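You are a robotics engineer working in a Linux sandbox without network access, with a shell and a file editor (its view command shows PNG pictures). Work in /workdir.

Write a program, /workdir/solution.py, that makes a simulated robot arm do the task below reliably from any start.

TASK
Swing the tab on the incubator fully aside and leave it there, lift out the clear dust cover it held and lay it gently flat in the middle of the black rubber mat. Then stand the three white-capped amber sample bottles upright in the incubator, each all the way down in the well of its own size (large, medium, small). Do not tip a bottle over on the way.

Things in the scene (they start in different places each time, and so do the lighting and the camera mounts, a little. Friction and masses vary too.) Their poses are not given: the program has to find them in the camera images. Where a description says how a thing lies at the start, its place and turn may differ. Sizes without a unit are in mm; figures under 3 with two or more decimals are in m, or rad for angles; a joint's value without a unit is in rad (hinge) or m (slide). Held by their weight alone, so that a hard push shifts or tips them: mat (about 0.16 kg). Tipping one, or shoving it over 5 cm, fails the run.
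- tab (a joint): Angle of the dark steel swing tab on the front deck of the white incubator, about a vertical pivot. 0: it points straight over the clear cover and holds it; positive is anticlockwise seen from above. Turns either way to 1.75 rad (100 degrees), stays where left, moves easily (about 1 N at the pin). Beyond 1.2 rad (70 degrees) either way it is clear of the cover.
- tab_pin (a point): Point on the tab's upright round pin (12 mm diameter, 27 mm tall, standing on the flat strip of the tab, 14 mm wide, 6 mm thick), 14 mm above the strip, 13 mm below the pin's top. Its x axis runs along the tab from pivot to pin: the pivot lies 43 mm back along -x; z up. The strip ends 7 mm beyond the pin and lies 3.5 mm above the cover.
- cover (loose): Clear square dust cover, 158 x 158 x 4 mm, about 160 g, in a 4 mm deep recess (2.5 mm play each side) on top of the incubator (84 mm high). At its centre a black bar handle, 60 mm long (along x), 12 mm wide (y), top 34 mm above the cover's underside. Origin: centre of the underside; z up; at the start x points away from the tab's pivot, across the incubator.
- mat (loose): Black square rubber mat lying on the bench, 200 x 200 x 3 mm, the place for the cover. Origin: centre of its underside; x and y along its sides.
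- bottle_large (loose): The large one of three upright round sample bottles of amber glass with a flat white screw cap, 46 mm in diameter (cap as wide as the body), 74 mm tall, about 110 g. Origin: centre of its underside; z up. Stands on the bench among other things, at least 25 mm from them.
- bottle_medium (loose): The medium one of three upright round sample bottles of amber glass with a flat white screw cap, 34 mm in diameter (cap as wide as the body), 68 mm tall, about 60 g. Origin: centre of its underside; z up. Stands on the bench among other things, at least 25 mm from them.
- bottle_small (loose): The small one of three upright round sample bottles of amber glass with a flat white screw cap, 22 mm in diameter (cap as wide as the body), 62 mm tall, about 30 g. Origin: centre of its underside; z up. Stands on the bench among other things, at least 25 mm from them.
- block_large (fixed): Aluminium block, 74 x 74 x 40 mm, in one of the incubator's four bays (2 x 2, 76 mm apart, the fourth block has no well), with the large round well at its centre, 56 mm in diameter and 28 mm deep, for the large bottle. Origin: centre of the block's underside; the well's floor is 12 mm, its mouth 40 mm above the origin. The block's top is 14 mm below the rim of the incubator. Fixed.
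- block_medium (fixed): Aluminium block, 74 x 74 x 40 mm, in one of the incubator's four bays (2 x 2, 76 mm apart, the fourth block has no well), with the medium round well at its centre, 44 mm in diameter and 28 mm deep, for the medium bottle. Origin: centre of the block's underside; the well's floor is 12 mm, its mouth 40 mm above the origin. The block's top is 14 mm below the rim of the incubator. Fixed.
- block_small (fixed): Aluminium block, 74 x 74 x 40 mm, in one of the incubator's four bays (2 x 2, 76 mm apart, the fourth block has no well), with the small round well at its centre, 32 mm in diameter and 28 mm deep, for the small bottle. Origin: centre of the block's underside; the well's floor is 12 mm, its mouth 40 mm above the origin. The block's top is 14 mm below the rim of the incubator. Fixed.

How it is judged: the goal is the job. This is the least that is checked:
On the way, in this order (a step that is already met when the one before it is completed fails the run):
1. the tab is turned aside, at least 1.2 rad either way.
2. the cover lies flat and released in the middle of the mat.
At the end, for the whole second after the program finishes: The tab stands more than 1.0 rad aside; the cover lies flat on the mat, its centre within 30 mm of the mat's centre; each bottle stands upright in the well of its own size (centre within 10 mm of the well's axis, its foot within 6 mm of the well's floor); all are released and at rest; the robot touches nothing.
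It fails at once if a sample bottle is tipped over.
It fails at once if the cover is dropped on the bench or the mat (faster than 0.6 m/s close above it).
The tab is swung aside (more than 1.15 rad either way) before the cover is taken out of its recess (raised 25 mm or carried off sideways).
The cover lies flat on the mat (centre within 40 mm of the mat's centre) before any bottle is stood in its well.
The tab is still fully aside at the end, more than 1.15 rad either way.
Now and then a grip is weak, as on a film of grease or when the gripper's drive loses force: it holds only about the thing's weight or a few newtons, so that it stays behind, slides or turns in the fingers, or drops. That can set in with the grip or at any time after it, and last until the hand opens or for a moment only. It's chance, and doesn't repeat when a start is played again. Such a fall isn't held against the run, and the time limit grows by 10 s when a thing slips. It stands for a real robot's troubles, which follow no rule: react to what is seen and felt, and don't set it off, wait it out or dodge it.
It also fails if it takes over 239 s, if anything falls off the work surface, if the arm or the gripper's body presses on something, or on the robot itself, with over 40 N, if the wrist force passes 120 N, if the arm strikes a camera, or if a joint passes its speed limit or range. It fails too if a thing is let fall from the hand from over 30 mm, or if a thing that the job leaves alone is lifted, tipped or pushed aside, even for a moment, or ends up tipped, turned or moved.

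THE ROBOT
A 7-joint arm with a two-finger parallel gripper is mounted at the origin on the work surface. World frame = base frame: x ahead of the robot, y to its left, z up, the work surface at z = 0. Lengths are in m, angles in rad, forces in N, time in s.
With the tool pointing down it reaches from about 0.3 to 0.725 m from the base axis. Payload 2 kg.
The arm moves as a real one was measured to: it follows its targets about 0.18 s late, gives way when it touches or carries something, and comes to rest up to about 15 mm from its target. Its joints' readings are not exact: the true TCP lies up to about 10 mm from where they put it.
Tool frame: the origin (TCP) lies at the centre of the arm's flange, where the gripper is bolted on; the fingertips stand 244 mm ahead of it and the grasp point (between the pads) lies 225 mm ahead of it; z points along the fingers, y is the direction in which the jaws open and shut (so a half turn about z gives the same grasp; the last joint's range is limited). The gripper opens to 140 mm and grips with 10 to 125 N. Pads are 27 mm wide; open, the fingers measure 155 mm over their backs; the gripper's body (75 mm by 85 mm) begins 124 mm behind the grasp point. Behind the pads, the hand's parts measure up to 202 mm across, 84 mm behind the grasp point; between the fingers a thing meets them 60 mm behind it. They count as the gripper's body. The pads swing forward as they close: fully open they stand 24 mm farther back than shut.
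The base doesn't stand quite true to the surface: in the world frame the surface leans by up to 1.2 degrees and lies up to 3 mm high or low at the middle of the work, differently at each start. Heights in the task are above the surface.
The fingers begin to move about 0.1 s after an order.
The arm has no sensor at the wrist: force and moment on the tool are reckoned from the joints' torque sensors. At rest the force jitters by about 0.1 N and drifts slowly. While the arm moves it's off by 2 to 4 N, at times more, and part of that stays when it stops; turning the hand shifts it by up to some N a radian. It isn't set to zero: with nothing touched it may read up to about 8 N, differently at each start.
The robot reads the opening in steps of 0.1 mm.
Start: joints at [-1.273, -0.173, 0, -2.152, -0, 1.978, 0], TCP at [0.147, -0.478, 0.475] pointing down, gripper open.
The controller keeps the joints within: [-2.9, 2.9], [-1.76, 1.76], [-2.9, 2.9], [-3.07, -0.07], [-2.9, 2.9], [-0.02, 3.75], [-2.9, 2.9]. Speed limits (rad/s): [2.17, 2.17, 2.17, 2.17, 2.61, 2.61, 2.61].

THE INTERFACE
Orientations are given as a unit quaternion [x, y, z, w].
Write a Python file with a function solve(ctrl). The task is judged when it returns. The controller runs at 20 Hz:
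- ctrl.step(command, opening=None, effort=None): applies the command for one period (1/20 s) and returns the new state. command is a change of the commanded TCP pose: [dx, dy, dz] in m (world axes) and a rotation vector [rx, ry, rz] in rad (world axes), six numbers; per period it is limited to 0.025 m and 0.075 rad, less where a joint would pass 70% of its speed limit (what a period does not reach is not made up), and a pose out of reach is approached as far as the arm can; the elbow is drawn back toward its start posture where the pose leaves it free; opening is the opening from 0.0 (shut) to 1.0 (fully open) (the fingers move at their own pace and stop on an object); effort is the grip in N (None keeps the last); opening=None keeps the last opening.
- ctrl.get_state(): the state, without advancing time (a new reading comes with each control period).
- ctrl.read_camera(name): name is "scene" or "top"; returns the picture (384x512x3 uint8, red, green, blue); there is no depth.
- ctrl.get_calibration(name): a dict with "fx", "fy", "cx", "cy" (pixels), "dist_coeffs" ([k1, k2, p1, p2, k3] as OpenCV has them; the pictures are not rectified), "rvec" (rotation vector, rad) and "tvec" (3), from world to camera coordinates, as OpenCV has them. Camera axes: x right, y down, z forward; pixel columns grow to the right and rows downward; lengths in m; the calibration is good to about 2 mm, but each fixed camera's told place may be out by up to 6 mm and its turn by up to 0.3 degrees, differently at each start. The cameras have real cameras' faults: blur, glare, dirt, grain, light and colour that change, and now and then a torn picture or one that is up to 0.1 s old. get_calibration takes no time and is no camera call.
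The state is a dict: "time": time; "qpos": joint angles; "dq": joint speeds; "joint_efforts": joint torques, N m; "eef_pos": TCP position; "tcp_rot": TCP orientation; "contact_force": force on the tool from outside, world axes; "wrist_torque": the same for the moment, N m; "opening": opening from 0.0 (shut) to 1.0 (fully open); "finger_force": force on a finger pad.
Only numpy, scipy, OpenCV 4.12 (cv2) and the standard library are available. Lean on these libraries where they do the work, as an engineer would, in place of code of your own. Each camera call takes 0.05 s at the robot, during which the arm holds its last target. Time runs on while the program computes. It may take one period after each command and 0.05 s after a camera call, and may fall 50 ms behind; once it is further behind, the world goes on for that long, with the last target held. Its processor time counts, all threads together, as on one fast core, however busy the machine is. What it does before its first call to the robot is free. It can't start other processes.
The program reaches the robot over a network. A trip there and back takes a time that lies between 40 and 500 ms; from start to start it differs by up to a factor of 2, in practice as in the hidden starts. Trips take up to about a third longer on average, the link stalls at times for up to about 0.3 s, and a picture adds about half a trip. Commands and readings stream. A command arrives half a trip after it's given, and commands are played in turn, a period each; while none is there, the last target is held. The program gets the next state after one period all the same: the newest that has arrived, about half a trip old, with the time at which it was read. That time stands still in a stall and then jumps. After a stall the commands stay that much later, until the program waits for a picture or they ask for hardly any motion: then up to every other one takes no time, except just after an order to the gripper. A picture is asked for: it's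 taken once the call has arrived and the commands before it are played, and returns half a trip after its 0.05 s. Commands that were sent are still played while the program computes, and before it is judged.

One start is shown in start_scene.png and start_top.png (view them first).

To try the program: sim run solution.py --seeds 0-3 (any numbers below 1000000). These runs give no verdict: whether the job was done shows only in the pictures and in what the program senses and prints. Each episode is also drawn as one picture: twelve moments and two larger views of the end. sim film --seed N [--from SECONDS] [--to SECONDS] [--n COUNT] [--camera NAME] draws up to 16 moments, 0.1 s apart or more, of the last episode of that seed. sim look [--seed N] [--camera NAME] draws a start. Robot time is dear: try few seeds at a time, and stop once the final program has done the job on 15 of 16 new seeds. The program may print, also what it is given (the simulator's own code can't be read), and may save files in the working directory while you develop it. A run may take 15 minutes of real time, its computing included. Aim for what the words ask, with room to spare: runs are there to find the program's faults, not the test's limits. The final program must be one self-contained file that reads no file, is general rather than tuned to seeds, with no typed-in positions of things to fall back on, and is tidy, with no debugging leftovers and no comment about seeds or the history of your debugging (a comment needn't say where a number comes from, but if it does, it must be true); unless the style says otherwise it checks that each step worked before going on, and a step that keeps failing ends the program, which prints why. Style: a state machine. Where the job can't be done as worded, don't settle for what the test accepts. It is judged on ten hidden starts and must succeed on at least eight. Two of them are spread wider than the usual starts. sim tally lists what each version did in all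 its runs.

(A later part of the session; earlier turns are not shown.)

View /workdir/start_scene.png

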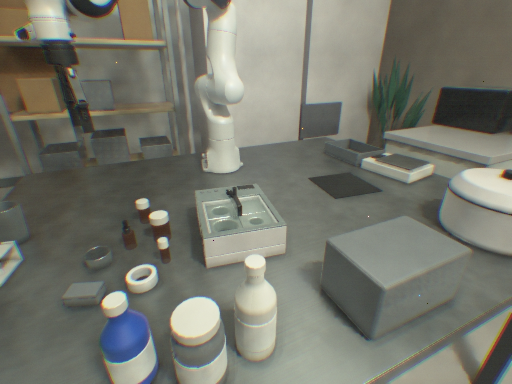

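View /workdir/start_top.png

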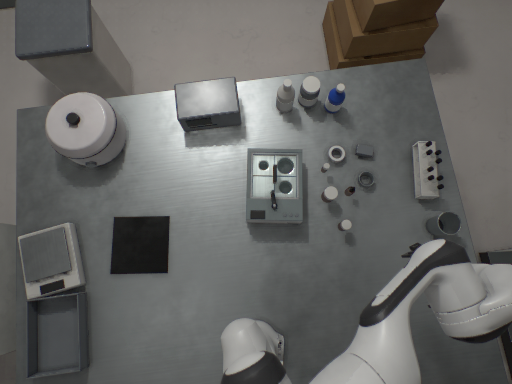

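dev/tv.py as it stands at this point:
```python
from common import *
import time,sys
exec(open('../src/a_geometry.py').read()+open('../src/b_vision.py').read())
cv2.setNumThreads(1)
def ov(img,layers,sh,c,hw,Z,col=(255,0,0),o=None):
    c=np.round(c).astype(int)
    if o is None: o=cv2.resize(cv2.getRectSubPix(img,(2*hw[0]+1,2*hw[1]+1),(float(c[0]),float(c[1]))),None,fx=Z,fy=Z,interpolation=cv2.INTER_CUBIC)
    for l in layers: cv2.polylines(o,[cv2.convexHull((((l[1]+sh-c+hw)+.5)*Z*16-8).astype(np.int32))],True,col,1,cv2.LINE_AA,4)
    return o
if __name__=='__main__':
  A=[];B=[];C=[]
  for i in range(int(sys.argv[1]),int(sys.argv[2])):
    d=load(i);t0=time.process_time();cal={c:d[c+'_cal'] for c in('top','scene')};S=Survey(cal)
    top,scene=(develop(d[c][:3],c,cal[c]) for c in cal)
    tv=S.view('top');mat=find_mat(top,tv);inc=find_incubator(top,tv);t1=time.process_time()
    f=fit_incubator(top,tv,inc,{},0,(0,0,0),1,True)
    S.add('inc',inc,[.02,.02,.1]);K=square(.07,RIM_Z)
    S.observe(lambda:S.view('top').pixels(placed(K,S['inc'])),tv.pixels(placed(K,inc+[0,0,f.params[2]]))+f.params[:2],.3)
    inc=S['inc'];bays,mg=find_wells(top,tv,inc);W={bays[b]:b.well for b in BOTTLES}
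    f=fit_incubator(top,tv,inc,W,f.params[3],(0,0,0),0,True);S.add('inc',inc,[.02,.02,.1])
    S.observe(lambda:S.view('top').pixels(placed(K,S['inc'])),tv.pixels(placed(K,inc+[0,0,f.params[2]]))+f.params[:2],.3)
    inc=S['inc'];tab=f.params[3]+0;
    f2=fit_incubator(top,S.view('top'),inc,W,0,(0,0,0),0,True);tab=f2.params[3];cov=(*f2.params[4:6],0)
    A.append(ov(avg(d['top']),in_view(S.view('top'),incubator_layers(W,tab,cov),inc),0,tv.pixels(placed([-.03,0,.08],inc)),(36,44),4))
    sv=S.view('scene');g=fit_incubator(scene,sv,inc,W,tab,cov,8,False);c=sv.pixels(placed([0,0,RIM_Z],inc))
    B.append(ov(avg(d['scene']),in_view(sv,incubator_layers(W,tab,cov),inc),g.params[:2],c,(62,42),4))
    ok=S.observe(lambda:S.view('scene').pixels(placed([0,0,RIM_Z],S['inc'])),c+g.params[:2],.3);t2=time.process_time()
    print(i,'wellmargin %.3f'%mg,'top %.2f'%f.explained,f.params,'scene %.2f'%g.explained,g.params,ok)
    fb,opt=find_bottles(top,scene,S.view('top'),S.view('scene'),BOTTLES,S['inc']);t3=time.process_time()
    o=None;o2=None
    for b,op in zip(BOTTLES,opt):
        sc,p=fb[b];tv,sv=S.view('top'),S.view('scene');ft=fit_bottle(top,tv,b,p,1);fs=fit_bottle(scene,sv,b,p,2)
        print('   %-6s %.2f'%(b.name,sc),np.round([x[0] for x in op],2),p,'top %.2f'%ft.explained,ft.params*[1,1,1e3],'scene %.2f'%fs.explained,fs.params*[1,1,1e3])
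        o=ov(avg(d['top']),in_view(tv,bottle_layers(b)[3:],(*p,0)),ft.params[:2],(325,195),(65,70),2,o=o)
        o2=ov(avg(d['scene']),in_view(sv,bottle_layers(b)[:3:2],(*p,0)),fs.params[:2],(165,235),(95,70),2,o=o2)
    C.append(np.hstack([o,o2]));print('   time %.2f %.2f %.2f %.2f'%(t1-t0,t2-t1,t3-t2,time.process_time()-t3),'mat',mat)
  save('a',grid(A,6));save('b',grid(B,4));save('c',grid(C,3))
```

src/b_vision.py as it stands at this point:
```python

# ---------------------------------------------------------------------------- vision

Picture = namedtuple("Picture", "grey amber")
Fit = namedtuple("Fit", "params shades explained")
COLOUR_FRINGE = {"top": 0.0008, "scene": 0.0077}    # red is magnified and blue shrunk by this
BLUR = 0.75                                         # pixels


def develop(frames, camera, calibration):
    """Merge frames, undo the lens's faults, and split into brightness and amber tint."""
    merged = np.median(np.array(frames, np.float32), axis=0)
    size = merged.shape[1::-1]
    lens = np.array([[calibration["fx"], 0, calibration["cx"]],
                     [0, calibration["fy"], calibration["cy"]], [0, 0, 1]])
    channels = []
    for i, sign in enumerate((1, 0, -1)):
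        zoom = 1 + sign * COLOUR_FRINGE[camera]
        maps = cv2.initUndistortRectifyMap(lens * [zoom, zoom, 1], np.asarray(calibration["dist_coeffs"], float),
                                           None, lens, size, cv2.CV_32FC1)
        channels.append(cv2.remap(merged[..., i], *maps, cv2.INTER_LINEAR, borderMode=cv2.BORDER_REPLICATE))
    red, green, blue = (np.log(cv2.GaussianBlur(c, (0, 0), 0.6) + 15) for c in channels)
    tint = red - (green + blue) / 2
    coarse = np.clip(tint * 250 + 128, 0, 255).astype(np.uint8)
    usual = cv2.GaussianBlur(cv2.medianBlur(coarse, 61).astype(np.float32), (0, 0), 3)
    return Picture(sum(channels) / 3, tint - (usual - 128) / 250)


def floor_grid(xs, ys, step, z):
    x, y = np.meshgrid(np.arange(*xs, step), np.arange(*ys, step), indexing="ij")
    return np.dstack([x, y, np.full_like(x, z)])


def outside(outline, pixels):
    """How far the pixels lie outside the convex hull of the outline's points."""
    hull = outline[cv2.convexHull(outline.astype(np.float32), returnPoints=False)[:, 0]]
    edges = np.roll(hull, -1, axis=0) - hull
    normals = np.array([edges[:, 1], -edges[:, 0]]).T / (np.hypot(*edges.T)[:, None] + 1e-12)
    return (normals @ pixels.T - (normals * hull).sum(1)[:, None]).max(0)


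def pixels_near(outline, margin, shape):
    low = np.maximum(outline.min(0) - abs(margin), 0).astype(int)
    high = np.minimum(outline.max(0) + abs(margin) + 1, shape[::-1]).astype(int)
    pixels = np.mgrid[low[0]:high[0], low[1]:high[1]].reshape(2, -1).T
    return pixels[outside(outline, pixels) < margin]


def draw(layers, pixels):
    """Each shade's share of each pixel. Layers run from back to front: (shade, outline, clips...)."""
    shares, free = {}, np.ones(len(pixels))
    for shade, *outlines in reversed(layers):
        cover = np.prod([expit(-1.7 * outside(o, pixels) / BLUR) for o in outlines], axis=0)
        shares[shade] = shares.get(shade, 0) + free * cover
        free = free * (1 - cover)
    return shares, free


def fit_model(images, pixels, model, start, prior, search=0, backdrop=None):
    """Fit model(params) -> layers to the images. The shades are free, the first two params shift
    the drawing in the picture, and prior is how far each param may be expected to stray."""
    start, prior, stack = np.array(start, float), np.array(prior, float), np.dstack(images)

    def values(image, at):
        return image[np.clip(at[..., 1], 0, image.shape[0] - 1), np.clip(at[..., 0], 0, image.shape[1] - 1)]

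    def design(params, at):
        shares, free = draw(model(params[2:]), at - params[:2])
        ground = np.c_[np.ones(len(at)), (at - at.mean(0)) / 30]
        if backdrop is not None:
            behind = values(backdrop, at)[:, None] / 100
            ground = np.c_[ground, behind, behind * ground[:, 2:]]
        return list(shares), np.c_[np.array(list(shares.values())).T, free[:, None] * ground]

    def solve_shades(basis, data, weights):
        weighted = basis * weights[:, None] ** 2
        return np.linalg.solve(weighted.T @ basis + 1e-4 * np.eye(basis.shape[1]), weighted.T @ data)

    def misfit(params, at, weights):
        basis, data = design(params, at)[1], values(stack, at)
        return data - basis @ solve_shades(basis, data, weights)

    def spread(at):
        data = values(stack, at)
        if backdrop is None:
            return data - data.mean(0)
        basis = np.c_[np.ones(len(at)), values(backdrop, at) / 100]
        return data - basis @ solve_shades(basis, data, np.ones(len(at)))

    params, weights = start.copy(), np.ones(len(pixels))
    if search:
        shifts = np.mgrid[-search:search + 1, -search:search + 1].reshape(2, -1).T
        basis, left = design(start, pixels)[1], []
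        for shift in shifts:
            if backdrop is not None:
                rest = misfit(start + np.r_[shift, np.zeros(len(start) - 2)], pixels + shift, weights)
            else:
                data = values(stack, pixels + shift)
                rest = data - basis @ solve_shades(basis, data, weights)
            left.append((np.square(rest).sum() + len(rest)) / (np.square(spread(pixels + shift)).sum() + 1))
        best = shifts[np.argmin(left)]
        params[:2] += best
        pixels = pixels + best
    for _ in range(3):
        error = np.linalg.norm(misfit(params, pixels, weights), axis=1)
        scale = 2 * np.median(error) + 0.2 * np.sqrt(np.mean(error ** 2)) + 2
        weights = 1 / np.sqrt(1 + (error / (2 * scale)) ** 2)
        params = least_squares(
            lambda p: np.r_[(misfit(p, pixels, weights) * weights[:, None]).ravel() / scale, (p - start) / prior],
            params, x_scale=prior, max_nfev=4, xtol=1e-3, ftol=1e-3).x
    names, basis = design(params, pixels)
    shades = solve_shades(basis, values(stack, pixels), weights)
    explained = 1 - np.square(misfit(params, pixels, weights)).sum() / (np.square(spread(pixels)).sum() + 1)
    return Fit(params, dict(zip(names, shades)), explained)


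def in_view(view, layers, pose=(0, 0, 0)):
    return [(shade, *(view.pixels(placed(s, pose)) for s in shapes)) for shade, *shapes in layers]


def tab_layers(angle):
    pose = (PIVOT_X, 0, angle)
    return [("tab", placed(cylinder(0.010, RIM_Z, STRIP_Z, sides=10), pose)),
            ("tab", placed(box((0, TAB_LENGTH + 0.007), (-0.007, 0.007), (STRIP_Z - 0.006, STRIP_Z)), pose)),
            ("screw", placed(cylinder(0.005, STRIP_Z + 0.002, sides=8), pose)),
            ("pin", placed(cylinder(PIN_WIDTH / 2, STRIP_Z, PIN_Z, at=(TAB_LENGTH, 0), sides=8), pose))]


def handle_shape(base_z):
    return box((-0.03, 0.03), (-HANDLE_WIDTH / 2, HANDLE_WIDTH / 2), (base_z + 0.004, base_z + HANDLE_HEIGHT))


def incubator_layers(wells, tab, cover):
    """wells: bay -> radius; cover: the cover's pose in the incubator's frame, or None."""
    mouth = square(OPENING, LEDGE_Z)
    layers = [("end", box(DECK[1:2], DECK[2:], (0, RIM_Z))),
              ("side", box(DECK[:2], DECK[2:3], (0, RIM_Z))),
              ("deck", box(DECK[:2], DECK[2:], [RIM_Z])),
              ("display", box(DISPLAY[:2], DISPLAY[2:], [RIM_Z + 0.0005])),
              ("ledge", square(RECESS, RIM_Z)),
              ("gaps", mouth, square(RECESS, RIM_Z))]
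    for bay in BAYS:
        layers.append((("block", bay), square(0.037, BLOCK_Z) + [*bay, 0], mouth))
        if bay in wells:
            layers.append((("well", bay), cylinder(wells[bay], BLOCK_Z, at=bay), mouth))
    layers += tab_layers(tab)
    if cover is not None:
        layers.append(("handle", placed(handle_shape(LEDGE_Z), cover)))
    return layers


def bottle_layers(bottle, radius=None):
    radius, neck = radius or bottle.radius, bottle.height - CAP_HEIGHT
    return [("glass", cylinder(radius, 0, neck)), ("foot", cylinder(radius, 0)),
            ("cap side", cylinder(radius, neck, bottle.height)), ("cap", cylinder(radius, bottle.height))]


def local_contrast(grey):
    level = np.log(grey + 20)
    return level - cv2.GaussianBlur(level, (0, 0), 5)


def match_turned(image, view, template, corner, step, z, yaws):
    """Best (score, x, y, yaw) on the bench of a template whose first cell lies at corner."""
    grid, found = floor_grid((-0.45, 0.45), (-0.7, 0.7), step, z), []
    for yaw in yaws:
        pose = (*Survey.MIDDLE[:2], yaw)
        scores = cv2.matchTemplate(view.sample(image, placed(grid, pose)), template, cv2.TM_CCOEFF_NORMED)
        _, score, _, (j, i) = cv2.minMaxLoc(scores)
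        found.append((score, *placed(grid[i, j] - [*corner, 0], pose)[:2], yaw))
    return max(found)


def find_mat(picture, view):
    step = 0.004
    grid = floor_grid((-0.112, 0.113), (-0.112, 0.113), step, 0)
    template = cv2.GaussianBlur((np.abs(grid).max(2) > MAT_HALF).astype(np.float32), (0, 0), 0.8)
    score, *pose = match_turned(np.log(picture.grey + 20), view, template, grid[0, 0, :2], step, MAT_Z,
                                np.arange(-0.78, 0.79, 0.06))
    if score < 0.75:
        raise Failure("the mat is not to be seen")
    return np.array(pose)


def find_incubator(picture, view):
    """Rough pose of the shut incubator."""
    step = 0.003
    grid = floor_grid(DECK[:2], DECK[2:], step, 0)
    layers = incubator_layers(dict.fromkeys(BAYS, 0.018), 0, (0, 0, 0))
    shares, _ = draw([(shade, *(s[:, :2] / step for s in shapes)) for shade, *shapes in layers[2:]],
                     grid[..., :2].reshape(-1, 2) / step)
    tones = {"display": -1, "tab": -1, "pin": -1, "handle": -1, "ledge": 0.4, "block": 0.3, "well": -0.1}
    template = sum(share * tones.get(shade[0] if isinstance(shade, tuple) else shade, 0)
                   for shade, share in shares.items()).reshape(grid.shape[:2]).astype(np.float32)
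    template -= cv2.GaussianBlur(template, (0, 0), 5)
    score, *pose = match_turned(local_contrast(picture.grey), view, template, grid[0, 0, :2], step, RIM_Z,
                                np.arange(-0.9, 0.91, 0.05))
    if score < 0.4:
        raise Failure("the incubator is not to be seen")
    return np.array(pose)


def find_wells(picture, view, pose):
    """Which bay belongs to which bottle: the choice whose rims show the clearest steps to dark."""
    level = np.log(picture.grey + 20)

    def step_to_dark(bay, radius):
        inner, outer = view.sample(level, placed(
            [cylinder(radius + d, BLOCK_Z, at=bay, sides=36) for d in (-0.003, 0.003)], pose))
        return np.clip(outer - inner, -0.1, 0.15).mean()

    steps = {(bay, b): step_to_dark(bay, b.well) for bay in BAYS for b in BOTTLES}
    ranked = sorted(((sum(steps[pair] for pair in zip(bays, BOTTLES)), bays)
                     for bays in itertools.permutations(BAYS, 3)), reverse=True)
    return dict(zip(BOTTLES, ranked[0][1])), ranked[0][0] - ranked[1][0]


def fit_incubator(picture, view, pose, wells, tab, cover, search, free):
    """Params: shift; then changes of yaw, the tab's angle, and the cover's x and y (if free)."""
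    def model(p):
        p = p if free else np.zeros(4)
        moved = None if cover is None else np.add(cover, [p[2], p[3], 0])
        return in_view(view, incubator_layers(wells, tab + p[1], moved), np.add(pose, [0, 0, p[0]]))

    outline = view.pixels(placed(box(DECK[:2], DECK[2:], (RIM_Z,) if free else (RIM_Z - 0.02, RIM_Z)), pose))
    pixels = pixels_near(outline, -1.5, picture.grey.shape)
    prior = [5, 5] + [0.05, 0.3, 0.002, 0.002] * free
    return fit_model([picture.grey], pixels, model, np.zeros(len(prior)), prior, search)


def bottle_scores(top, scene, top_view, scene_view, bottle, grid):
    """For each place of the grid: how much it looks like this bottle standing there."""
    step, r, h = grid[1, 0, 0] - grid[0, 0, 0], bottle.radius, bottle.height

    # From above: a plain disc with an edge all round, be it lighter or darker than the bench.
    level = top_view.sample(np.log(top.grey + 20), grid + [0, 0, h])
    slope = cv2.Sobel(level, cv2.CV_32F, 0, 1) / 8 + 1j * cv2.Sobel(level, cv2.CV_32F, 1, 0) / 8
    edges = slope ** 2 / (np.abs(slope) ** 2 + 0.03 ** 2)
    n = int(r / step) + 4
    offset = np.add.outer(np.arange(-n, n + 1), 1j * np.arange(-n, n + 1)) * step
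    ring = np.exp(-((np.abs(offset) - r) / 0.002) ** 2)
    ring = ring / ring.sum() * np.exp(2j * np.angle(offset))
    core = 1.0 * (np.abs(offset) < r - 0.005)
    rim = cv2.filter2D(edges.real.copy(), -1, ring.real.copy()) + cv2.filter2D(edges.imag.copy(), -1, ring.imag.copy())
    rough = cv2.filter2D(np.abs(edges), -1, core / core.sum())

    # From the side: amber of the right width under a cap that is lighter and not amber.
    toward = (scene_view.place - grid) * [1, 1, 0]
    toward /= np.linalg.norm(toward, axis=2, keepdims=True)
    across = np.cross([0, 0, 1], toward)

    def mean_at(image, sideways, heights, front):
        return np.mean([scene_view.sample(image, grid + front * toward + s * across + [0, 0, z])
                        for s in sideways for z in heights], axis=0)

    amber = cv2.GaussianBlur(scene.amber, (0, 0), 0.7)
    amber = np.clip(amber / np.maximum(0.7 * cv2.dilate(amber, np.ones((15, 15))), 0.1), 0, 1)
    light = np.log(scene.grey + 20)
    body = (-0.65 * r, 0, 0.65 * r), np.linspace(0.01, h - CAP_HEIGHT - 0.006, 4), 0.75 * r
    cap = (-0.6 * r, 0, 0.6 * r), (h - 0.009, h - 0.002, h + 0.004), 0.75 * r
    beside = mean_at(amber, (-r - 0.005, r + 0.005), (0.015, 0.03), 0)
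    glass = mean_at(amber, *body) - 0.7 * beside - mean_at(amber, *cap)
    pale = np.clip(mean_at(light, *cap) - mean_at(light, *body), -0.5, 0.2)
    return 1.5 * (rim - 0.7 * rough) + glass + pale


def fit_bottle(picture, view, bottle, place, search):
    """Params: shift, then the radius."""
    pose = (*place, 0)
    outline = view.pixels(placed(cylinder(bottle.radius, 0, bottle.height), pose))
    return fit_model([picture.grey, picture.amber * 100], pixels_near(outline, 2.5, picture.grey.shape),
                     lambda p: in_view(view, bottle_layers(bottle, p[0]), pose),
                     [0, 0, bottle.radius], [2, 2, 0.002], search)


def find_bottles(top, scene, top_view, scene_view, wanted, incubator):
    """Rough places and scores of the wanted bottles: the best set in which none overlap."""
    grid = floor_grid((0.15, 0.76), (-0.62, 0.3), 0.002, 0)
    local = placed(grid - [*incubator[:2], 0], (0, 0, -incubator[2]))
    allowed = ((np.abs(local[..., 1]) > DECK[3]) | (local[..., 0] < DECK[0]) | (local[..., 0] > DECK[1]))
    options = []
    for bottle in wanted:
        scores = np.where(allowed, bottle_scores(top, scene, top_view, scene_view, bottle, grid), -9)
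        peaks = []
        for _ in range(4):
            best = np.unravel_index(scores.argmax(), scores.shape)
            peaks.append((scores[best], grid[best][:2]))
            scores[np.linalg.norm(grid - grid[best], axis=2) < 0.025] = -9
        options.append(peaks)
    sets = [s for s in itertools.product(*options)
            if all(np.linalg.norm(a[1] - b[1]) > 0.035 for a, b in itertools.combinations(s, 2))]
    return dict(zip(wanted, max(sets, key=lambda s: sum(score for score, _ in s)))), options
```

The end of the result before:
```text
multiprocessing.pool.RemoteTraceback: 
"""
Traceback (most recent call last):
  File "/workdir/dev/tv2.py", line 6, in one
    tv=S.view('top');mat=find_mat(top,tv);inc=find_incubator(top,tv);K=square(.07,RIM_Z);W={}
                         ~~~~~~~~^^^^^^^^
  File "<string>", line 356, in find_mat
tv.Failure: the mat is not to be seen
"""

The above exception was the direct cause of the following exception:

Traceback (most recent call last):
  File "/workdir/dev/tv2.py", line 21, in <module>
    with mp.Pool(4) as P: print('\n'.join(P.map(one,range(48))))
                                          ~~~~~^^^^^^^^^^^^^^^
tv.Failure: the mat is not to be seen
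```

```bash
cd /workdir/dev; cat > tm.py <<'E'
from tv import *
src=open('../src/b_vision.py').read().replace('    if score < 0.75:','    print("mat %.2f"%score,np.round(pose,2),end=" ")\n    if 0:').replace('    if score < 0.4:','    print("inc %.2f"%score,np.round(pose,2))\n    if 0:')
exec(src);L=[]
for i in range(48):
    d=load(i);cal={c:d[c+'_cal'] for c in('top','scene')};S=Survey(cal);top=develop(d['top'][:3],'top',cal['top']);tv=S.view('top');print(i,end=' ');m=find_mat(top,tv);find_incubator(top,tv)
    if i>=24:
        o=avg(d['top']).copy();cv2.polylines(o,[cv2.convexHull(tv.pixels(placed(square(.1,0),m)).astype(np.int32))],True,(255,0,0));o=o[70:310,40:460].copy();cv2.putText(o,str(i),(3,20),0,.7,(255,255,0),2);L.append(o)
save('a',grid(L,4))
E
python3 tm.py
```

View /tmp/a.png

```text
0 mat 0.93 [0.54 0.4  0.06] inc 0.43 [ 0.59  0.09 -0.2 ]
1 mat 0.98 [0.39 0.41 0.  ] inc 0.65 [0.59 0.14 0.2 ]
2 mat 0.98 [ 0.47  0.43 -0.18] inc 0.64 [ 0.59  0.1  -0.15]
3 mat 0.76 [ 0.42  0.24 -0.06] inc 0.65 [ 0.64 -0.13  0.05]
4 mat 0.97 [0.57 0.22 0.  ] inc 0.73 [ 0.62 -0.1  -0.15]
5 mat 0.89 [0.54 0.46 0.12] inc 0.64 [ 0.58  0.08 -0.05]
6 mat 0.98 [0.61 0.22 0.06] inc 0.66 [ 0.63 -0.04 -0.05]
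7 mat 0.91 [0.53 0.38 0.  ] inc 0.63 [ 0.55  0.12 -0.1 ]
8 mat 0.98 [0.47 0.44 0.06] inc 0.72 [0.53 0.02 0.1 ]
9 mat 0.97 [ 0.47  0.39 -0.06] inc 0.66 [0.64 0.06 0.1 ]
10 mat 0.97 [ 0.43  0.28 -0.18] inc 0.66 [ 0.61 -0.02 -0.15]
11 mat 0.93 [0.53 0.39 0.  ] inc 0.72 [ 0.55 -0.04 -0.15]
12 mat 0.98 [0.49 0.38 0.12] inc 0.65 [ 0.63 -0.06 -0.15]
13 mat 0.95 [ 0.52  0.32 -0.12] inc 0.59 [ 0.57 -0.08 -0.1 ]
14 mat 0.97 [0.47 0.28 0.24] inc 0.59 [ 0.62 -0.01  0.15]
15 mat 0.98 [ 0.54  0.42 -0.12] inc 0.62 [ 0.53  0.01 -0.15]
16 mat 0.95 [ 0.44  0.39 -0.24] inc 0.64 [ 0.6   0.01 -0.05]
17 mat 0.95 [ 0.33  0.29 -0.06] inc 0.68 [ 0.54 -0.04 -0.05]
18 mat 0.98 [ 0.4   0.35 -0.06] inc 0.77 [ 0.53  0.06 -0.15]
19 mat 0.94 [0.47 0.41 0.06] inc 0.62 [ 0.52  0.15 -0.15]
20 mat 0.97 [ 0.4   0.34 -0.18] inc 0.74 [0.56 0.06 0.  ]
21 mat 0.86 [ 0.51  0.43 -0.18] inc 0.60 [ 0.52  0.09 -0.15]
22 mat 0.91 [0.55 0.4  0.06] inc 0.53 [0.63 0.04 0.05]
23 mat 0.98 [0.58 0.32 0.18] inc 0.55 [ 0.61 -0.1  -0.15]
24 mat 0.97 [0.34 0.44 0.18] inc 0.62 [0.62 0.05 0.  ]
25 mat 0.97 [ 0.43  0.24 -0.18] inc 0.67 [ 0.57 -0.07 -0.05]
26 mat 0.97 [0.45 0.28 0.  ] inc 0.71 [ 0.52 -0.02  0.1 ]
27 mat 0.97 [ 0.48  0.39 -0.06] inc 0.63 [ 0.62  0.01 -0.05]
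28 mat 0.97 [0.5  0.41 0.18] inc 0.63 [ 0.54  0.1  -0.15]
29 mat 0.91 [ 0.45  0.28 -0.06] inc 0.58 [ 0.57  0.04 -0.1 ]
30 mat 0.97 [ 0.52  0.42 -0.18] inc 0.58 [0.56 0.1  0.05]
31 mat 0.97 [0.4  0.28 0.18] inc 0.75 [0.6  0.05 0.  ]
32 mat 0.82 [ 0.44  0.37 -0.06] inc 0.52 [ 0.58  0.05 -0.05]
33 mat 0.96 [0.43 0.25 0.18] inc 0.63 [ 0.63 -0.08 -0.1 ]
34 mat 0.96 [0.54 0.44 0.06] inc 0.57 [0.55 0.02 0.05]
35 mat 0.93 [0.48 0.31 0.12] inc 0.68 [ 0.54 -0.03  0.15]
36 mat 0.95 [0.54 0.4  0.  ] inc 0.66 [ 0.53 -0.02 -0.05]
37 mat 0.70 [ 0.55  0.41 -0.06] inc 0.62 [0.56 0.09 0.1 ]
38 mat 0.98 [0.45 0.44 0.12] inc 0.71 [ 0.55 -0.03  0.05]
39 mat 0.98 [0.55 0.38 0.06] inc 0.54 [ 0.58  0.04 -0.05]
40 mat 0.91 [ 0.48  0.41 -0.06] inc 0.67 [ 0.58 -0.03 -0.15]
41 mat 0.96 [0.43 0.24 0.18] inc 0.58 [0.52 0.01 0.15]
42 mat 0.99 [0.43 0.24 0.12] inc 0.68 [ 0.56 -0.06  0.1 ]
43 mat 0.92 [ 0.53  0.37 -0.12] inc 0.61 [0.6  0.07 0.15]
44 mat 0.95 [ 0.41  0.41 -0.12] inc 0.58 [ 0.6  -0.09  0.15]
45 mat 0.97 [0.5  0.38 0.12] inc 0.71 [0.59 0.   0.15]
46 mat 0.98 [0.52 0.35 0.06] inc 0.71 [0.6  0.01 0.05]
47 mat 0.82 [0.44 0.39 0.  ] inc 0.46 [ 0.61  0.05 -0.15]
```

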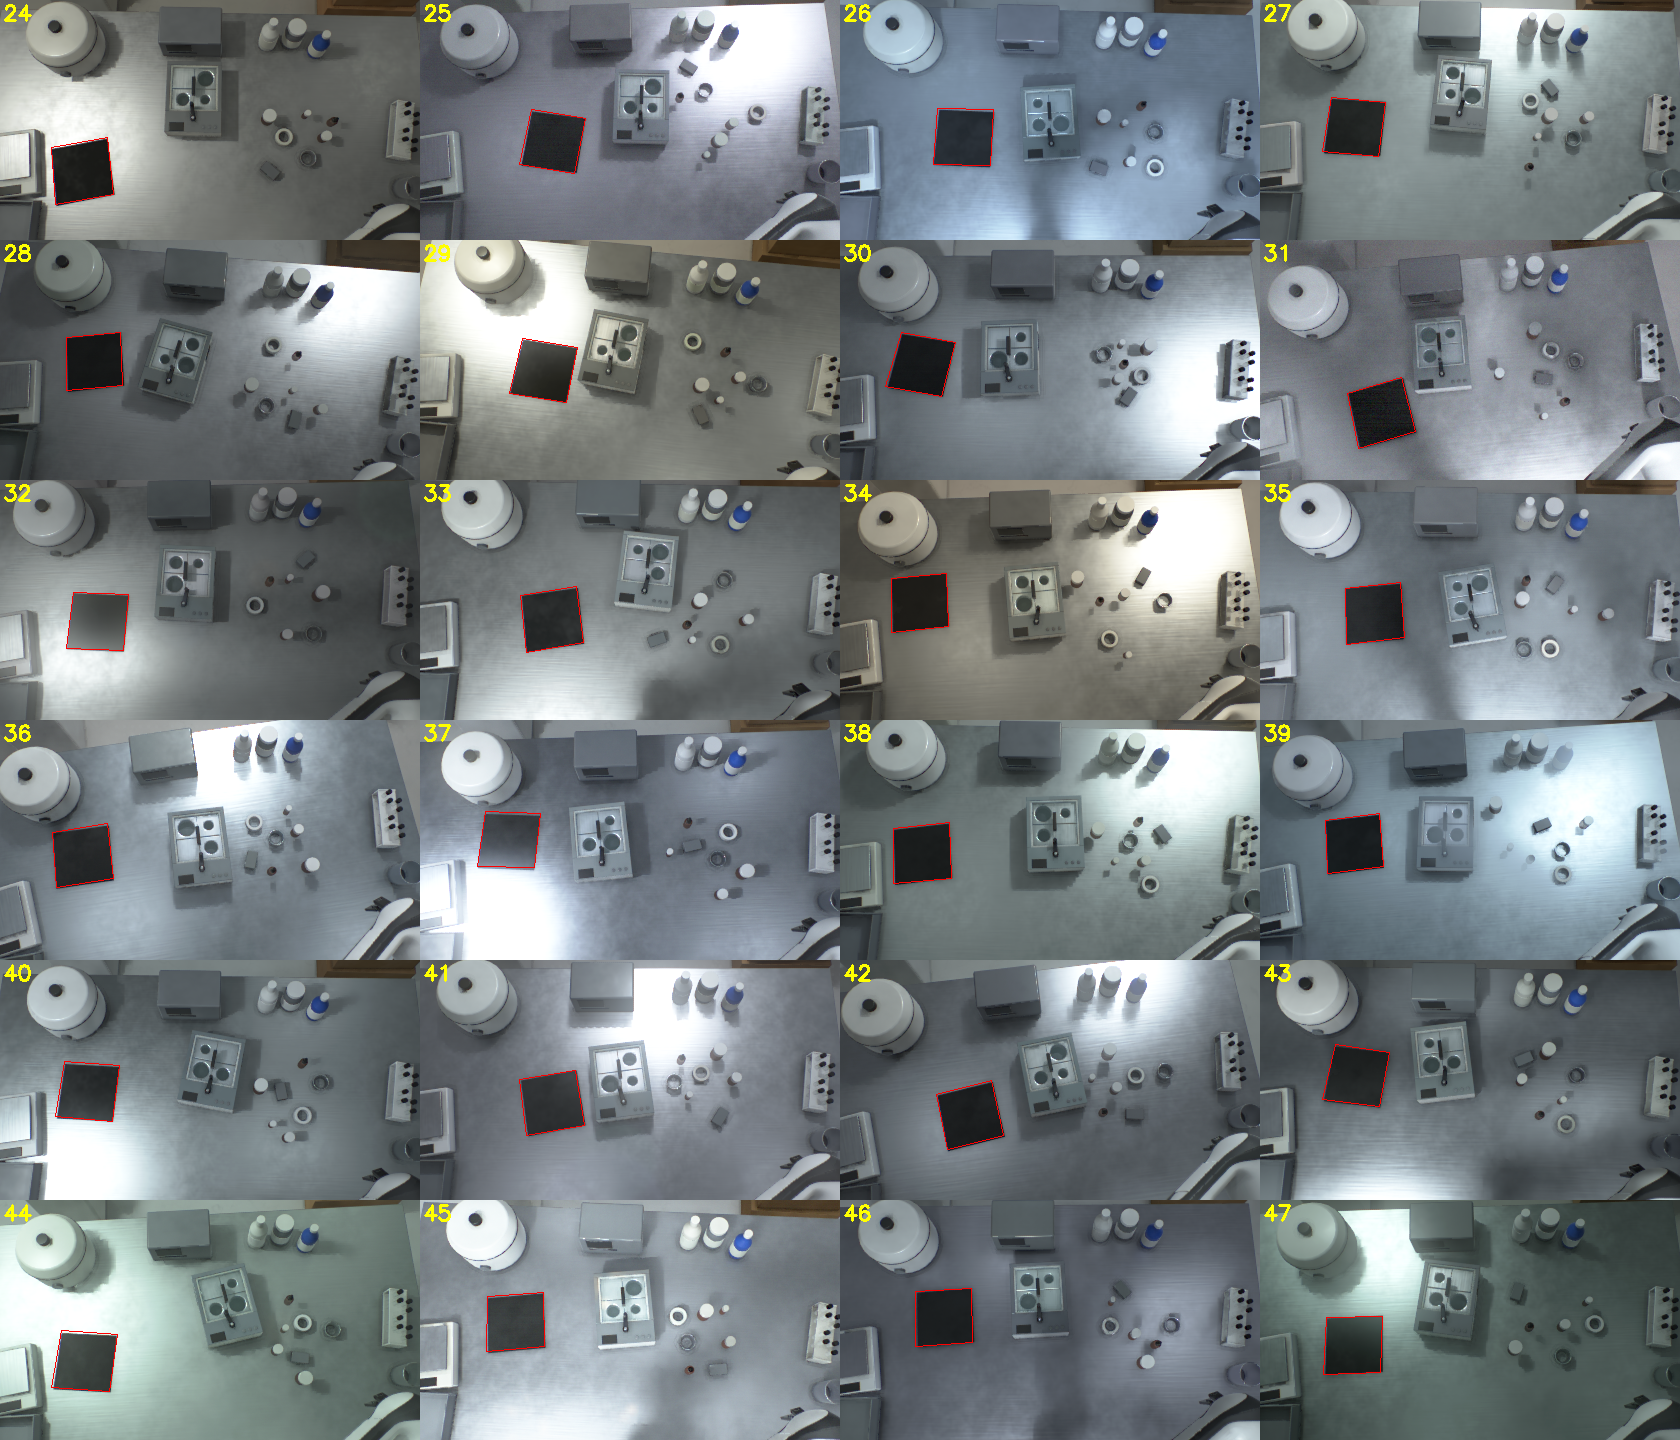

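```bash
cd /workdir/dev; python3 - <<'E'
f='../src/b_vision.py';s=open(f).read()
s=s.replace("    return level - cv2.GaussianBlur(level, (0, 0), 5)","    return np.tanh((level - cv2.GaussianBlur(level, (0, 0), 4)) / 0.2)")
s=s.replace("""    template = cv2.GaussianBlur((np.abs(grid).max(2) > MAT_HALF).astype(np.float32), (0, 0), 0.8)
    score, *pose = match_turned(np.log(picture.grey + 20), view,""","""    template = local_contrast(np.where(np.abs(grid).max(2) > MAT_HALF, 120, 30).astype(np.float32))
    score, *pose = match_turned(local_contrast(picture.grey), view,""")
s=s.replace("score < 0.75","score < 0.55").replace("score < 0.4:","score < 0.3:")
open(f,'w').write(s)
E
sed -i 's/score < 0.75/score < 0.55/; s/score < 0.4:/score < 0.3:/' tm.py; python3 tm.py | awk '{printf "%s ", $0; if(NR%2==0) print ""}'; OMP_NUM_THREADS=1 python3 tv2.py
```

```text
0 mat 0.88 [0.54 0.4  0.06] inc 0.42 [ 0.59  0.09 -0.2 ] 1 mat 0.94 [0.39 0.41 0.  ] inc 0.61 [0.59 0.14 0.2 ] 
2 mat 0.90 [ 0.47  0.43 -0.18] inc 0.58 [ 0.59  0.1  -0.15] 3 mat 0.93 [ 0.42  0.24 -0.06] inc 0.58 [ 0.64 -0.13  0.05] 
4 mat 0.95 [0.57 0.22 0.  ] inc 0.65 [ 0.62 -0.1  -0.15] 5 mat 0.91 [0.54 0.46 0.12] inc 0.58 [ 0.58  0.08 -0.05] 
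6 mat 0.92 [0.61 0.22 0.06] inc 0.59 [ 0.63 -0.04 -0.05] 7 mat 0.92 [0.53 0.37 0.  ] inc 0.59 [ 0.55  0.12 -0.1 ] 
8 mat 0.92 [0.47 0.44 0.06] inc 0.64 [0.53 0.02 0.1 ] 9 mat 0.91 [ 0.47  0.39 -0.06] inc 0.59 [0.64 0.06 0.1 ] 
10 mat 0.95 [ 0.43  0.28 -0.18] inc 0.61 [ 0.61 -0.02 -0.15] 11 mat 0.95 [0.53 0.39 0.  ] inc 0.69 [ 0.55 -0.04 -0.15] 
12 mat 0.92 [0.49 0.38 0.12] inc 0.60 [ 0.63 -0.06 -0.15] 13 mat 0.93 [ 0.52  0.32 -0.12] inc 0.57 [ 0.57 -0.08 -0.1 ] 
14 mat 0.91 [0.47 0.28 0.24] inc 0.55 [ 0.62 -0.01  0.15] 15 mat 0.94 [ 0.54  0.42 -0.12] inc 0.58 [ 0.53  0.01 -0.15] 
16 mat 0.86 [ 0.44  0.39 -0.24] inc 0.59 [ 0.6   0.01 -0.05] 17 mat 0.90 [ 0.34  0.29 -0.06] inc 0.61 [ 0.54 -0.04 -0.05] 
18 mat 0.93 [ 0.4   0.35 -0.06] inc 0.68 [ 0.53  0.06 -0.15] 19 mat 0.92 [0.47 0.41 0.  ] inc 0.59 [ 0.52  0.15 -0.15] 
20 mat 0.95 [ 0.4   0.34 -0.18] inc 0.66 [0.56 0.06 0.  ] 21 mat 0.87 [ 0.52  0.43 -0.18] inc 0.55 [ 0.52  0.09 -0.15] 
22 mat 0.90 [0.55 0.4  0.06] inc 0.46 [0.63 0.04 0.05] 23 mat 0.95 [0.58 0.32 0.18] inc 0.54 [ 0.61 -0.1  -0.15] 
24 mat 0.91 [0.34 0.44 0.18] inc 0.59 [0.62 0.05 0.  ] 25 mat 0.87 [ 0.43  0.24 -0.18] inc 0.60 [ 0.57 -0.07 -0.05] 
26 mat 0.89 [0.45 0.28 0.  ] inc 0.64 [ 0.52 -0.02  0.1 ] 27 mat 0.92 [ 0.48  0.39 -0.06] inc 0.58 [ 0.62  0.01 -0.05] 
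28 mat 0.90 [0.5  0.41 0.24] inc 0.61 [ 0.54  0.1  -0.15] 29 mat 0.89 [ 0.46  0.29 -0.06] inc 0.54 [ 0.57  0.04 -0.1 ] 
30 mat 0.89 [ 0.52  0.42 -0.18] inc 0.55 [0.56 0.1  0.05] 31 mat 0.87 [0.4  0.28 0.18] inc 0.66 [0.6  0.05 0.  ] 
32 mat 0.95 [ 0.44  0.37 -0.06] inc 0.49 [ 0.58  0.05 -0.05] 33 mat 0.93 [0.43 0.25 0.18] inc 0.56 [ 0.63 -0.08 -0.1 ] 
34 mat 0.92 [0.54 0.44 0.06] inc 0.57 [0.55 0.02 0.05] 35 mat 0.91 [0.48 0.32 0.12] inc 0.63 [ 0.54 -0.03  0.2 ] 
36 mat 0.92 [0.54 0.4  0.  ] inc 0.61 [ 0.53 -0.02 -0.05] 37 mat 0.88 [ 0.55  0.42 -0.06] inc 0.56 [0.56 0.09 0.1 ] 
38 mat 0.91 [0.45 0.44 0.12] inc 0.64 [ 0.55 -0.03  0.05] 39 mat 0.94 [0.55 0.38 0.06] inc 0.54 [ 0.58  0.04 -0.05] 
40 mat 0.86 [ 0.48  0.41 -0.06] inc 0.61 [ 0.58 -0.03 -0.15] 41 mat 0.92 [0.43 0.24 0.18] inc 0.55 [0.52 0.01 0.15] 
42 mat 0.96 [0.43 0.24 0.12] inc 0.64 [ 0.56 -0.06  0.1 ] 43 mat 0.91 [ 0.53  0.37 -0.12] inc 0.55 [0.6  0.07 0.15] 
44 mat 0.87 [ 0.41  0.41 -0.12] inc 0.55 [ 0.6  -0.09  0.2 ] 45 mat 0.93 [0.5  0.38 0.12] inc 0.64 [0.58 0.   0.15] 
46 mat 0.90 [0.52 0.35 0.06] inc 0.65 [0.6  0.01 0.05] 47 mat 0.91 [0.45 0.39 0.  ] inc 0.45 [ 0.61  0.05 -0.15] 
 0 m0.13 0.73 0.86 ledge 126 214 black  76 101| 1.97 t 141 s 231   67 r10 | 1.19 t 142 s 229   63 r18 | 1.11 t 141 s 228   61 r18 | 1.10 t 122 s 212   83 r15 |
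 1 m0.15 0.81 0.87 ledge 211 174 black  72  61| 1.77 t 180 s 155   48 r10 | 1.22 t 168 s 128   43 r17 | 1.18 t 195 s 160   44 r17 | 1.00 t 193 s 161   45 r15 |
 2 m0.15 0.81 0.75 ledge 160 129 black  50  47| 1.95 t 162 s 155   35 r10 | 1.16 t 151 s 156   32 r16 | 1.03 t 171 s 173   35 r17 | 0.85 t  89 s 156   32 r15 |
 3 m0.14 0.80 0.63 ledge 162 208 black  51  92| 2.20 t 177 s 248   74 r11 | 1.21 t 152 s 233   59 r16 | 1.16 t 163 s 237   65 r13 | 0.78 t  29 s  64   66 r9 |
 4 m0.16 0.82 0.72 ledge 139 151 black  47  73| 1.63 t 222 s 263  175 r9 | 0.85 t 164 s 252  124 r12 | 0.83 t 221 s 239  142 r15 | 0.77 t 142 s 236  173 r21 |
 5 m0.15 0.83 0.84 ledge 204 199 black  68  60| 2.13 t 209 s 235   54 r10 | 1.23 t 206 s 218   48 r18 | 1.09 t 206 s 217   47 r16 | 1.00 t 205 s 216   47 r15 |
 6 m0.15 0.87 0.84 ledge 143 150 black  43  67| 1.33 t 182 s 256  120 r9 | 1.02 t 199 s 215   83 r15 | 0.96 t 175 s 219  110 r15 | 0.93 t 155 s 262  118 r9 |
 7 m0.14 0.87 0.85 ledge 188 124 black  82  46| 1.97 t 206 s 171   47 r10 | 1.34 t 203 s 162   41 r16 | 1.21 t 209 s 165   43 r18 | 0.88 t 208 s 162   40 r20 |
 8 m0.16 0.90 0.85 ledge 100 116 black  30  39| 1.81 t 138 s 188   53 r10 | 1.22 t 147 s 168   51 r16 | 0.96 t 122 s 147   40 r18 | 0.78 t 125 s 148   41 r16 |
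 9 m0.16 0.82 0.77 ledge 224 200 black  80  73| 2.10 t 235 s 220   58 r10 | 1.20 t 237 s 228   58 r16 | 1.14 t 236 s 219   57 r16 | 0.79 t 234 s 216   55 r17 |
10 m0.18 0.84 0.87 ledge 157 190 black  48  92| 2.05 t 146 s 178   46 r11 | 1.36 t 164 s 203   48 r17 | 1.18 t 143 s 170   42 r18 | 1.01 t  34 s  55   47 r12 |
11 m0.15 0.87 0.74 ledge 256 132 black 139  58| 1.93 t 242 s 119   63 r10 | 0.98 t 254 s 206   55 r15 | 0.83 t 255 s  81   50 r10 | 0.79 t 244 s 162   49 r16 |
12 m0.16 0.81 0.83 ledge 171 203 black  51 119| 1.24 t 231 s 247   68 r16 | 1.19 t  32 s  93   69 r12 | 1.18 t 214 s 251   72 r10 | 1.09 t 213 s 251   80 r15 |
13 m0.16 0.78 0.76 ledge 124 184 black  40  86| 2.00 t 141 s 227   64 r10 | 1.34 t 140 s 230   64 r17 | 1.11 t 143 s 228   68 r17 | 0.93 t  36 s  56   54 r12 |
14 m0.17 0.87 0.84 ledge 192 189 black  68  56| 1.32 t 196 s 231   68 r16 | 1.12 t 195 s 236   77 r11 | 1.01 t  61 s  74   72 r13 | 1.01 t 213 s 220   50 r21 |
15 m0.16 0.90 0.85 ledge 156 147 black  55  53| 1.34 t  76 s  48   53 r13 | 1.08 t 232 s 189   69 r11 | 1.07 t 197 s 171   44 r17 | 0.91 t 207 s 180   63 r18 |
16 m0.17 0.84 0.86 ledge 167 156 black  55  66| 2.03 t 206 s 211   69 r10 | 1.19 t 216 s 205   67 r18 | 0.87 t  39 s  67   68 r12 | 0.71 t 121 s 108   82 r14 |
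17 m0.15 0.81 0.82 ledge 159 214 black  44  86| 1.56 t 151 s 230   65 r11 | 1.28 t 157 s 224   63 r17 | 1.20 t 160 s 232   62 r18 | 1.09 t 162 s 229   63 r18 |
18 m0.16 0.82 0.75 ledge 242 115 black  98  45| 1.24 t 253 s 204   90 r10 | 1.24 t 183 s 147  112 r13 | 0.80 t 233 s 176   94 r10 | 0.77 t 233 s 170   51 r7 |
19 m0.14 0.89 0.88 ledge 131 205 black  55  90| 1.89 t 179 s 253   72 r11 | 1.27 t 184 s 251   75 r16 | 1.15 t 187 s 250   71 r16 | 0.67 t 186 s 253   73 r18 |
20 m0.16 0.89 0.84 ledge 151  89 black  54  30| 1.75 t 179 s 130   44 r10 | 0.94 t 173 s 107   26 r16 | 0.86 t 214 s 163   76 r14 | 0.79 t 123 s 131   44 r10 |
21 m0.16 0.91 0.71 ledge 182 121 black  67  59| 2.06 t 172 s 139   53 r10 | 1.30 t 180 s 140   52 r16 | 1.00 t  89 s  70   48 r8 | 0.91 t 182 s 143   53 r18 |
22 m0.15 0.89 0.74 ledge 181 188 black  69  66| 1.95 t 184 s 234   75 r10 | 1.32 t 158 s 226   58 r17 | 1.11 t 171 s 216   50 r20 | 1.05 t  55 s 218  117 r9 |
23 m0.16 0.88 0.81 ledge 181 147 black 106  70| 1.95 t 160 s 187   40 r10 | 1.48 t  66 s  44   39 r12 | 1.35 t 174 s 193   39 r17 | 0.91 t 222 s 203   40 r18 |
24 m0.17 0.82 0.75 ledge 130 168 black  41  62| 1.99 t 147 s 213   56 r10 | 1.24 t 135 s 199   50 r16 | 1.13 t 145 s 219   55 r17 | 0.89 t 147 s 220   57 r16 |
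25 m0.15 0.85 0.83 ledge 153 136 black  54  60| 1.87 t 177 s 160   58 r10 | 1.10 t  52 s  69   74 r13 | 1.06 t 196 s 161   63 r16 | 0.88 t 186 s 162   59 r17 |
26 m0.16 0.81 0.81 ledge 159 136 black  50  41| 1.73 t 167 s 148   57 r10 | 1.16 t 210 s 177   59 r15 | 1.08 t 118 s 155  101 r14 | 0.88 t 164 s 143   52 r16 |
27 m0.16 0.89 0.85 ledge 180 226 black  70  86| 1.81 t 181 s 245   83 r11 | 1.24 t 175 s 245   78 r16 | 1.00 t 179 s 247   77 r19 | 0.89 t  27 s 119  100 r13 |
28 m0.16 0.88 0.91 ledge 108 192 black  43  77| 1.37 t 139 s 235   69 r10 | 1.28 t 131 s 227   61 r16 | 1.10 t 132 s 234   67 r18 | 1.08 t  32 s  71   67 r13 |
29 m0.13 0.89 0.72 ledge 157 201 black  57 116| 2.01 t 159 s 234   93 r11 | 1.04 t 156 s 230   91 r15 | 0.96 t 159 s 231   90 r18 | 0.89 t 103 s 229   90 r17 |
30 m0.16 0.85 0.89 ledge 138 161 black  48  58| 1.72 t 193 s 253   91 r11 | 1.39 t 170 s 244   77 r17 | 0.95 t 194 s 248   68 r17 | 0.82 t 218 s 252   70 r14 |
31 m0.15 0.85 0.77 ledge 146 126 black  49  54| 1.87 t 214 s 240   80 r9 | 1.30 t 205 s 214   65 r16 | 1.11 t 142 s 154   80 r13 | 0.89 t  46 s  99   77 r9 |
32 m0.19 0.81 0.83 ledge 130 164 black  52  70| 2.09 t 120 s 191   55 r10 | 1.25 t 116 s 186   52 r16 | 1.14 t 112 s 173   61 r16 | 0.90 t 110 s 165   67 r17 |
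33 m0.16 0.86 0.83 ledge 175 179 black  48  91| 1.44 t 194 s 175   59 r14 | 1.37 t 178 s 178   41 r17 | 1.08 t 189 s 211   49 r18 | 0.87 t  44 s  66   47 r9 |
34 m0.16 0.88 0.87 ledge 151 159 black  50  53| 2.06 t 177 s 191   47 r10 | 1.14 t 196 s 197   48 r16 | 1.07 t 184 s 202   54 r18 | 0.87 t 107 s 168   98 r17 |
35 m0.16 0.81 0.78 ledge 156 161 black  46  69| 1.92 t 205 s 250  134 r9 | 1.21 t 160 s 151   74 r14 | 1.07 t 110 s 250  152 r14 | 0.73 t 154 s 256  130 r10 |
36 m0.15 0.91 0.86 ledge 175 197 black  65  72| 1.76 t 208 s 232   62 r11 | 1.44 t 205 s 232   61 r12 | 1.11 t 194 s 229   55 r16 | 0.95 t 103 s  55   58 r13 |
37 m0.17 0.83 0.86 ledge 185 140 black  62  47| 2.18 t 202 s 190   41 r10 | 0.95 t 194 s 169   38 r17 | 0.84 t 117 s 167   35 r17 | 0.80 t 193 s 163   35 r18 |
38 m0.15 0.83 0.89 ledge 158 214 black  50 104| 1.38 t 169 s 239  102 r11 | 1.18 t 175 s 235  100 r15 | 1.12 t  70 s  95  106 r13 | 0.99 t  93 s 158  142 r14 |
39 m0.16 0.89 0.86 ledge 149 130 black 107  44| 1.55 t 144 s  53   40 r13 | 1.13 t 185 s 173   48 r10 | 1.00 t 215 s 170   43 r15 | 0.77 t 183 s 176   50 r14 |
40 m0.14 0.76 0.81 ledge 145 183 black  46  78| 1.86 t 169 s 237   56 r10 | 1.16 t 165 s 223   54 r17 | 1.15 t 174 s 228   54 r18 | 0.92 t 133 s 238   56 r11 |
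41 m0.16 0.93 0.87 ledge 194 148 black 108  47| 1.60 t 191 s 191   45 r11 | 1.34 t 188 s 183   40 r17 | 1.25 t 125 s  48   42 r13 | 1.10 t 208 s 192   42 r18 |
42 m0.16 0.85 0.89 ledge 141 223 black  53  78| 1.97 t 158 s 245   82 r12 | 1.27 t 156 s 243   73 r15 | 1.13 t  31 s  72   72 r12 | 0.94 t 179 s 247   74 r19 |
43 m0.17 0.82 0.91 ledge 147 132 black  39  57| 2.15 t 171 s 136   36 r11 | 1.13 t  38 s  38   37 r12 | 1.13 t 155 s 155   45 r17 | 1.04 t 147 s 129   41 r17 |
44 m0.16 0.83 0.63 ledge 160 104 black  63  45| 2.11 t 167 s 129   47 r10 | 1.29 t 168 s 132   45 r15 | 1.05 t 160 s 121   43 r19 | 0.90 t 161 s 123   43 r17 |
45 m0.15 0.88 0.84 ledge 237 179 black  68  78| 1.92 t 214 s 186   53 r10 | 1.22 t 200 s 152   44 r14 | 1.04 t  34 s  70   49 r11 | 0.85 t 233 s 193   57 r17 |
46 m0.17 0.84 0.88 ledge 149 152 black  49  61| 1.43 t 143 s 183   77 r10 | 1.20 t 156 s 197   57 r16 | 0.99 t 183 s 200   52 r16 | 0.80 t  36 s  41   49 r12 |
47 m0.16 0.86 0.64 ledge 132 139 black  69  51| 2.15 t 119 s 163   45 r11 | 1.38 t 117 s 168   40 r15 | 1.04 t 121 s 173   40 r19 | 1.01 t  21 s  43   41 r13 |
```

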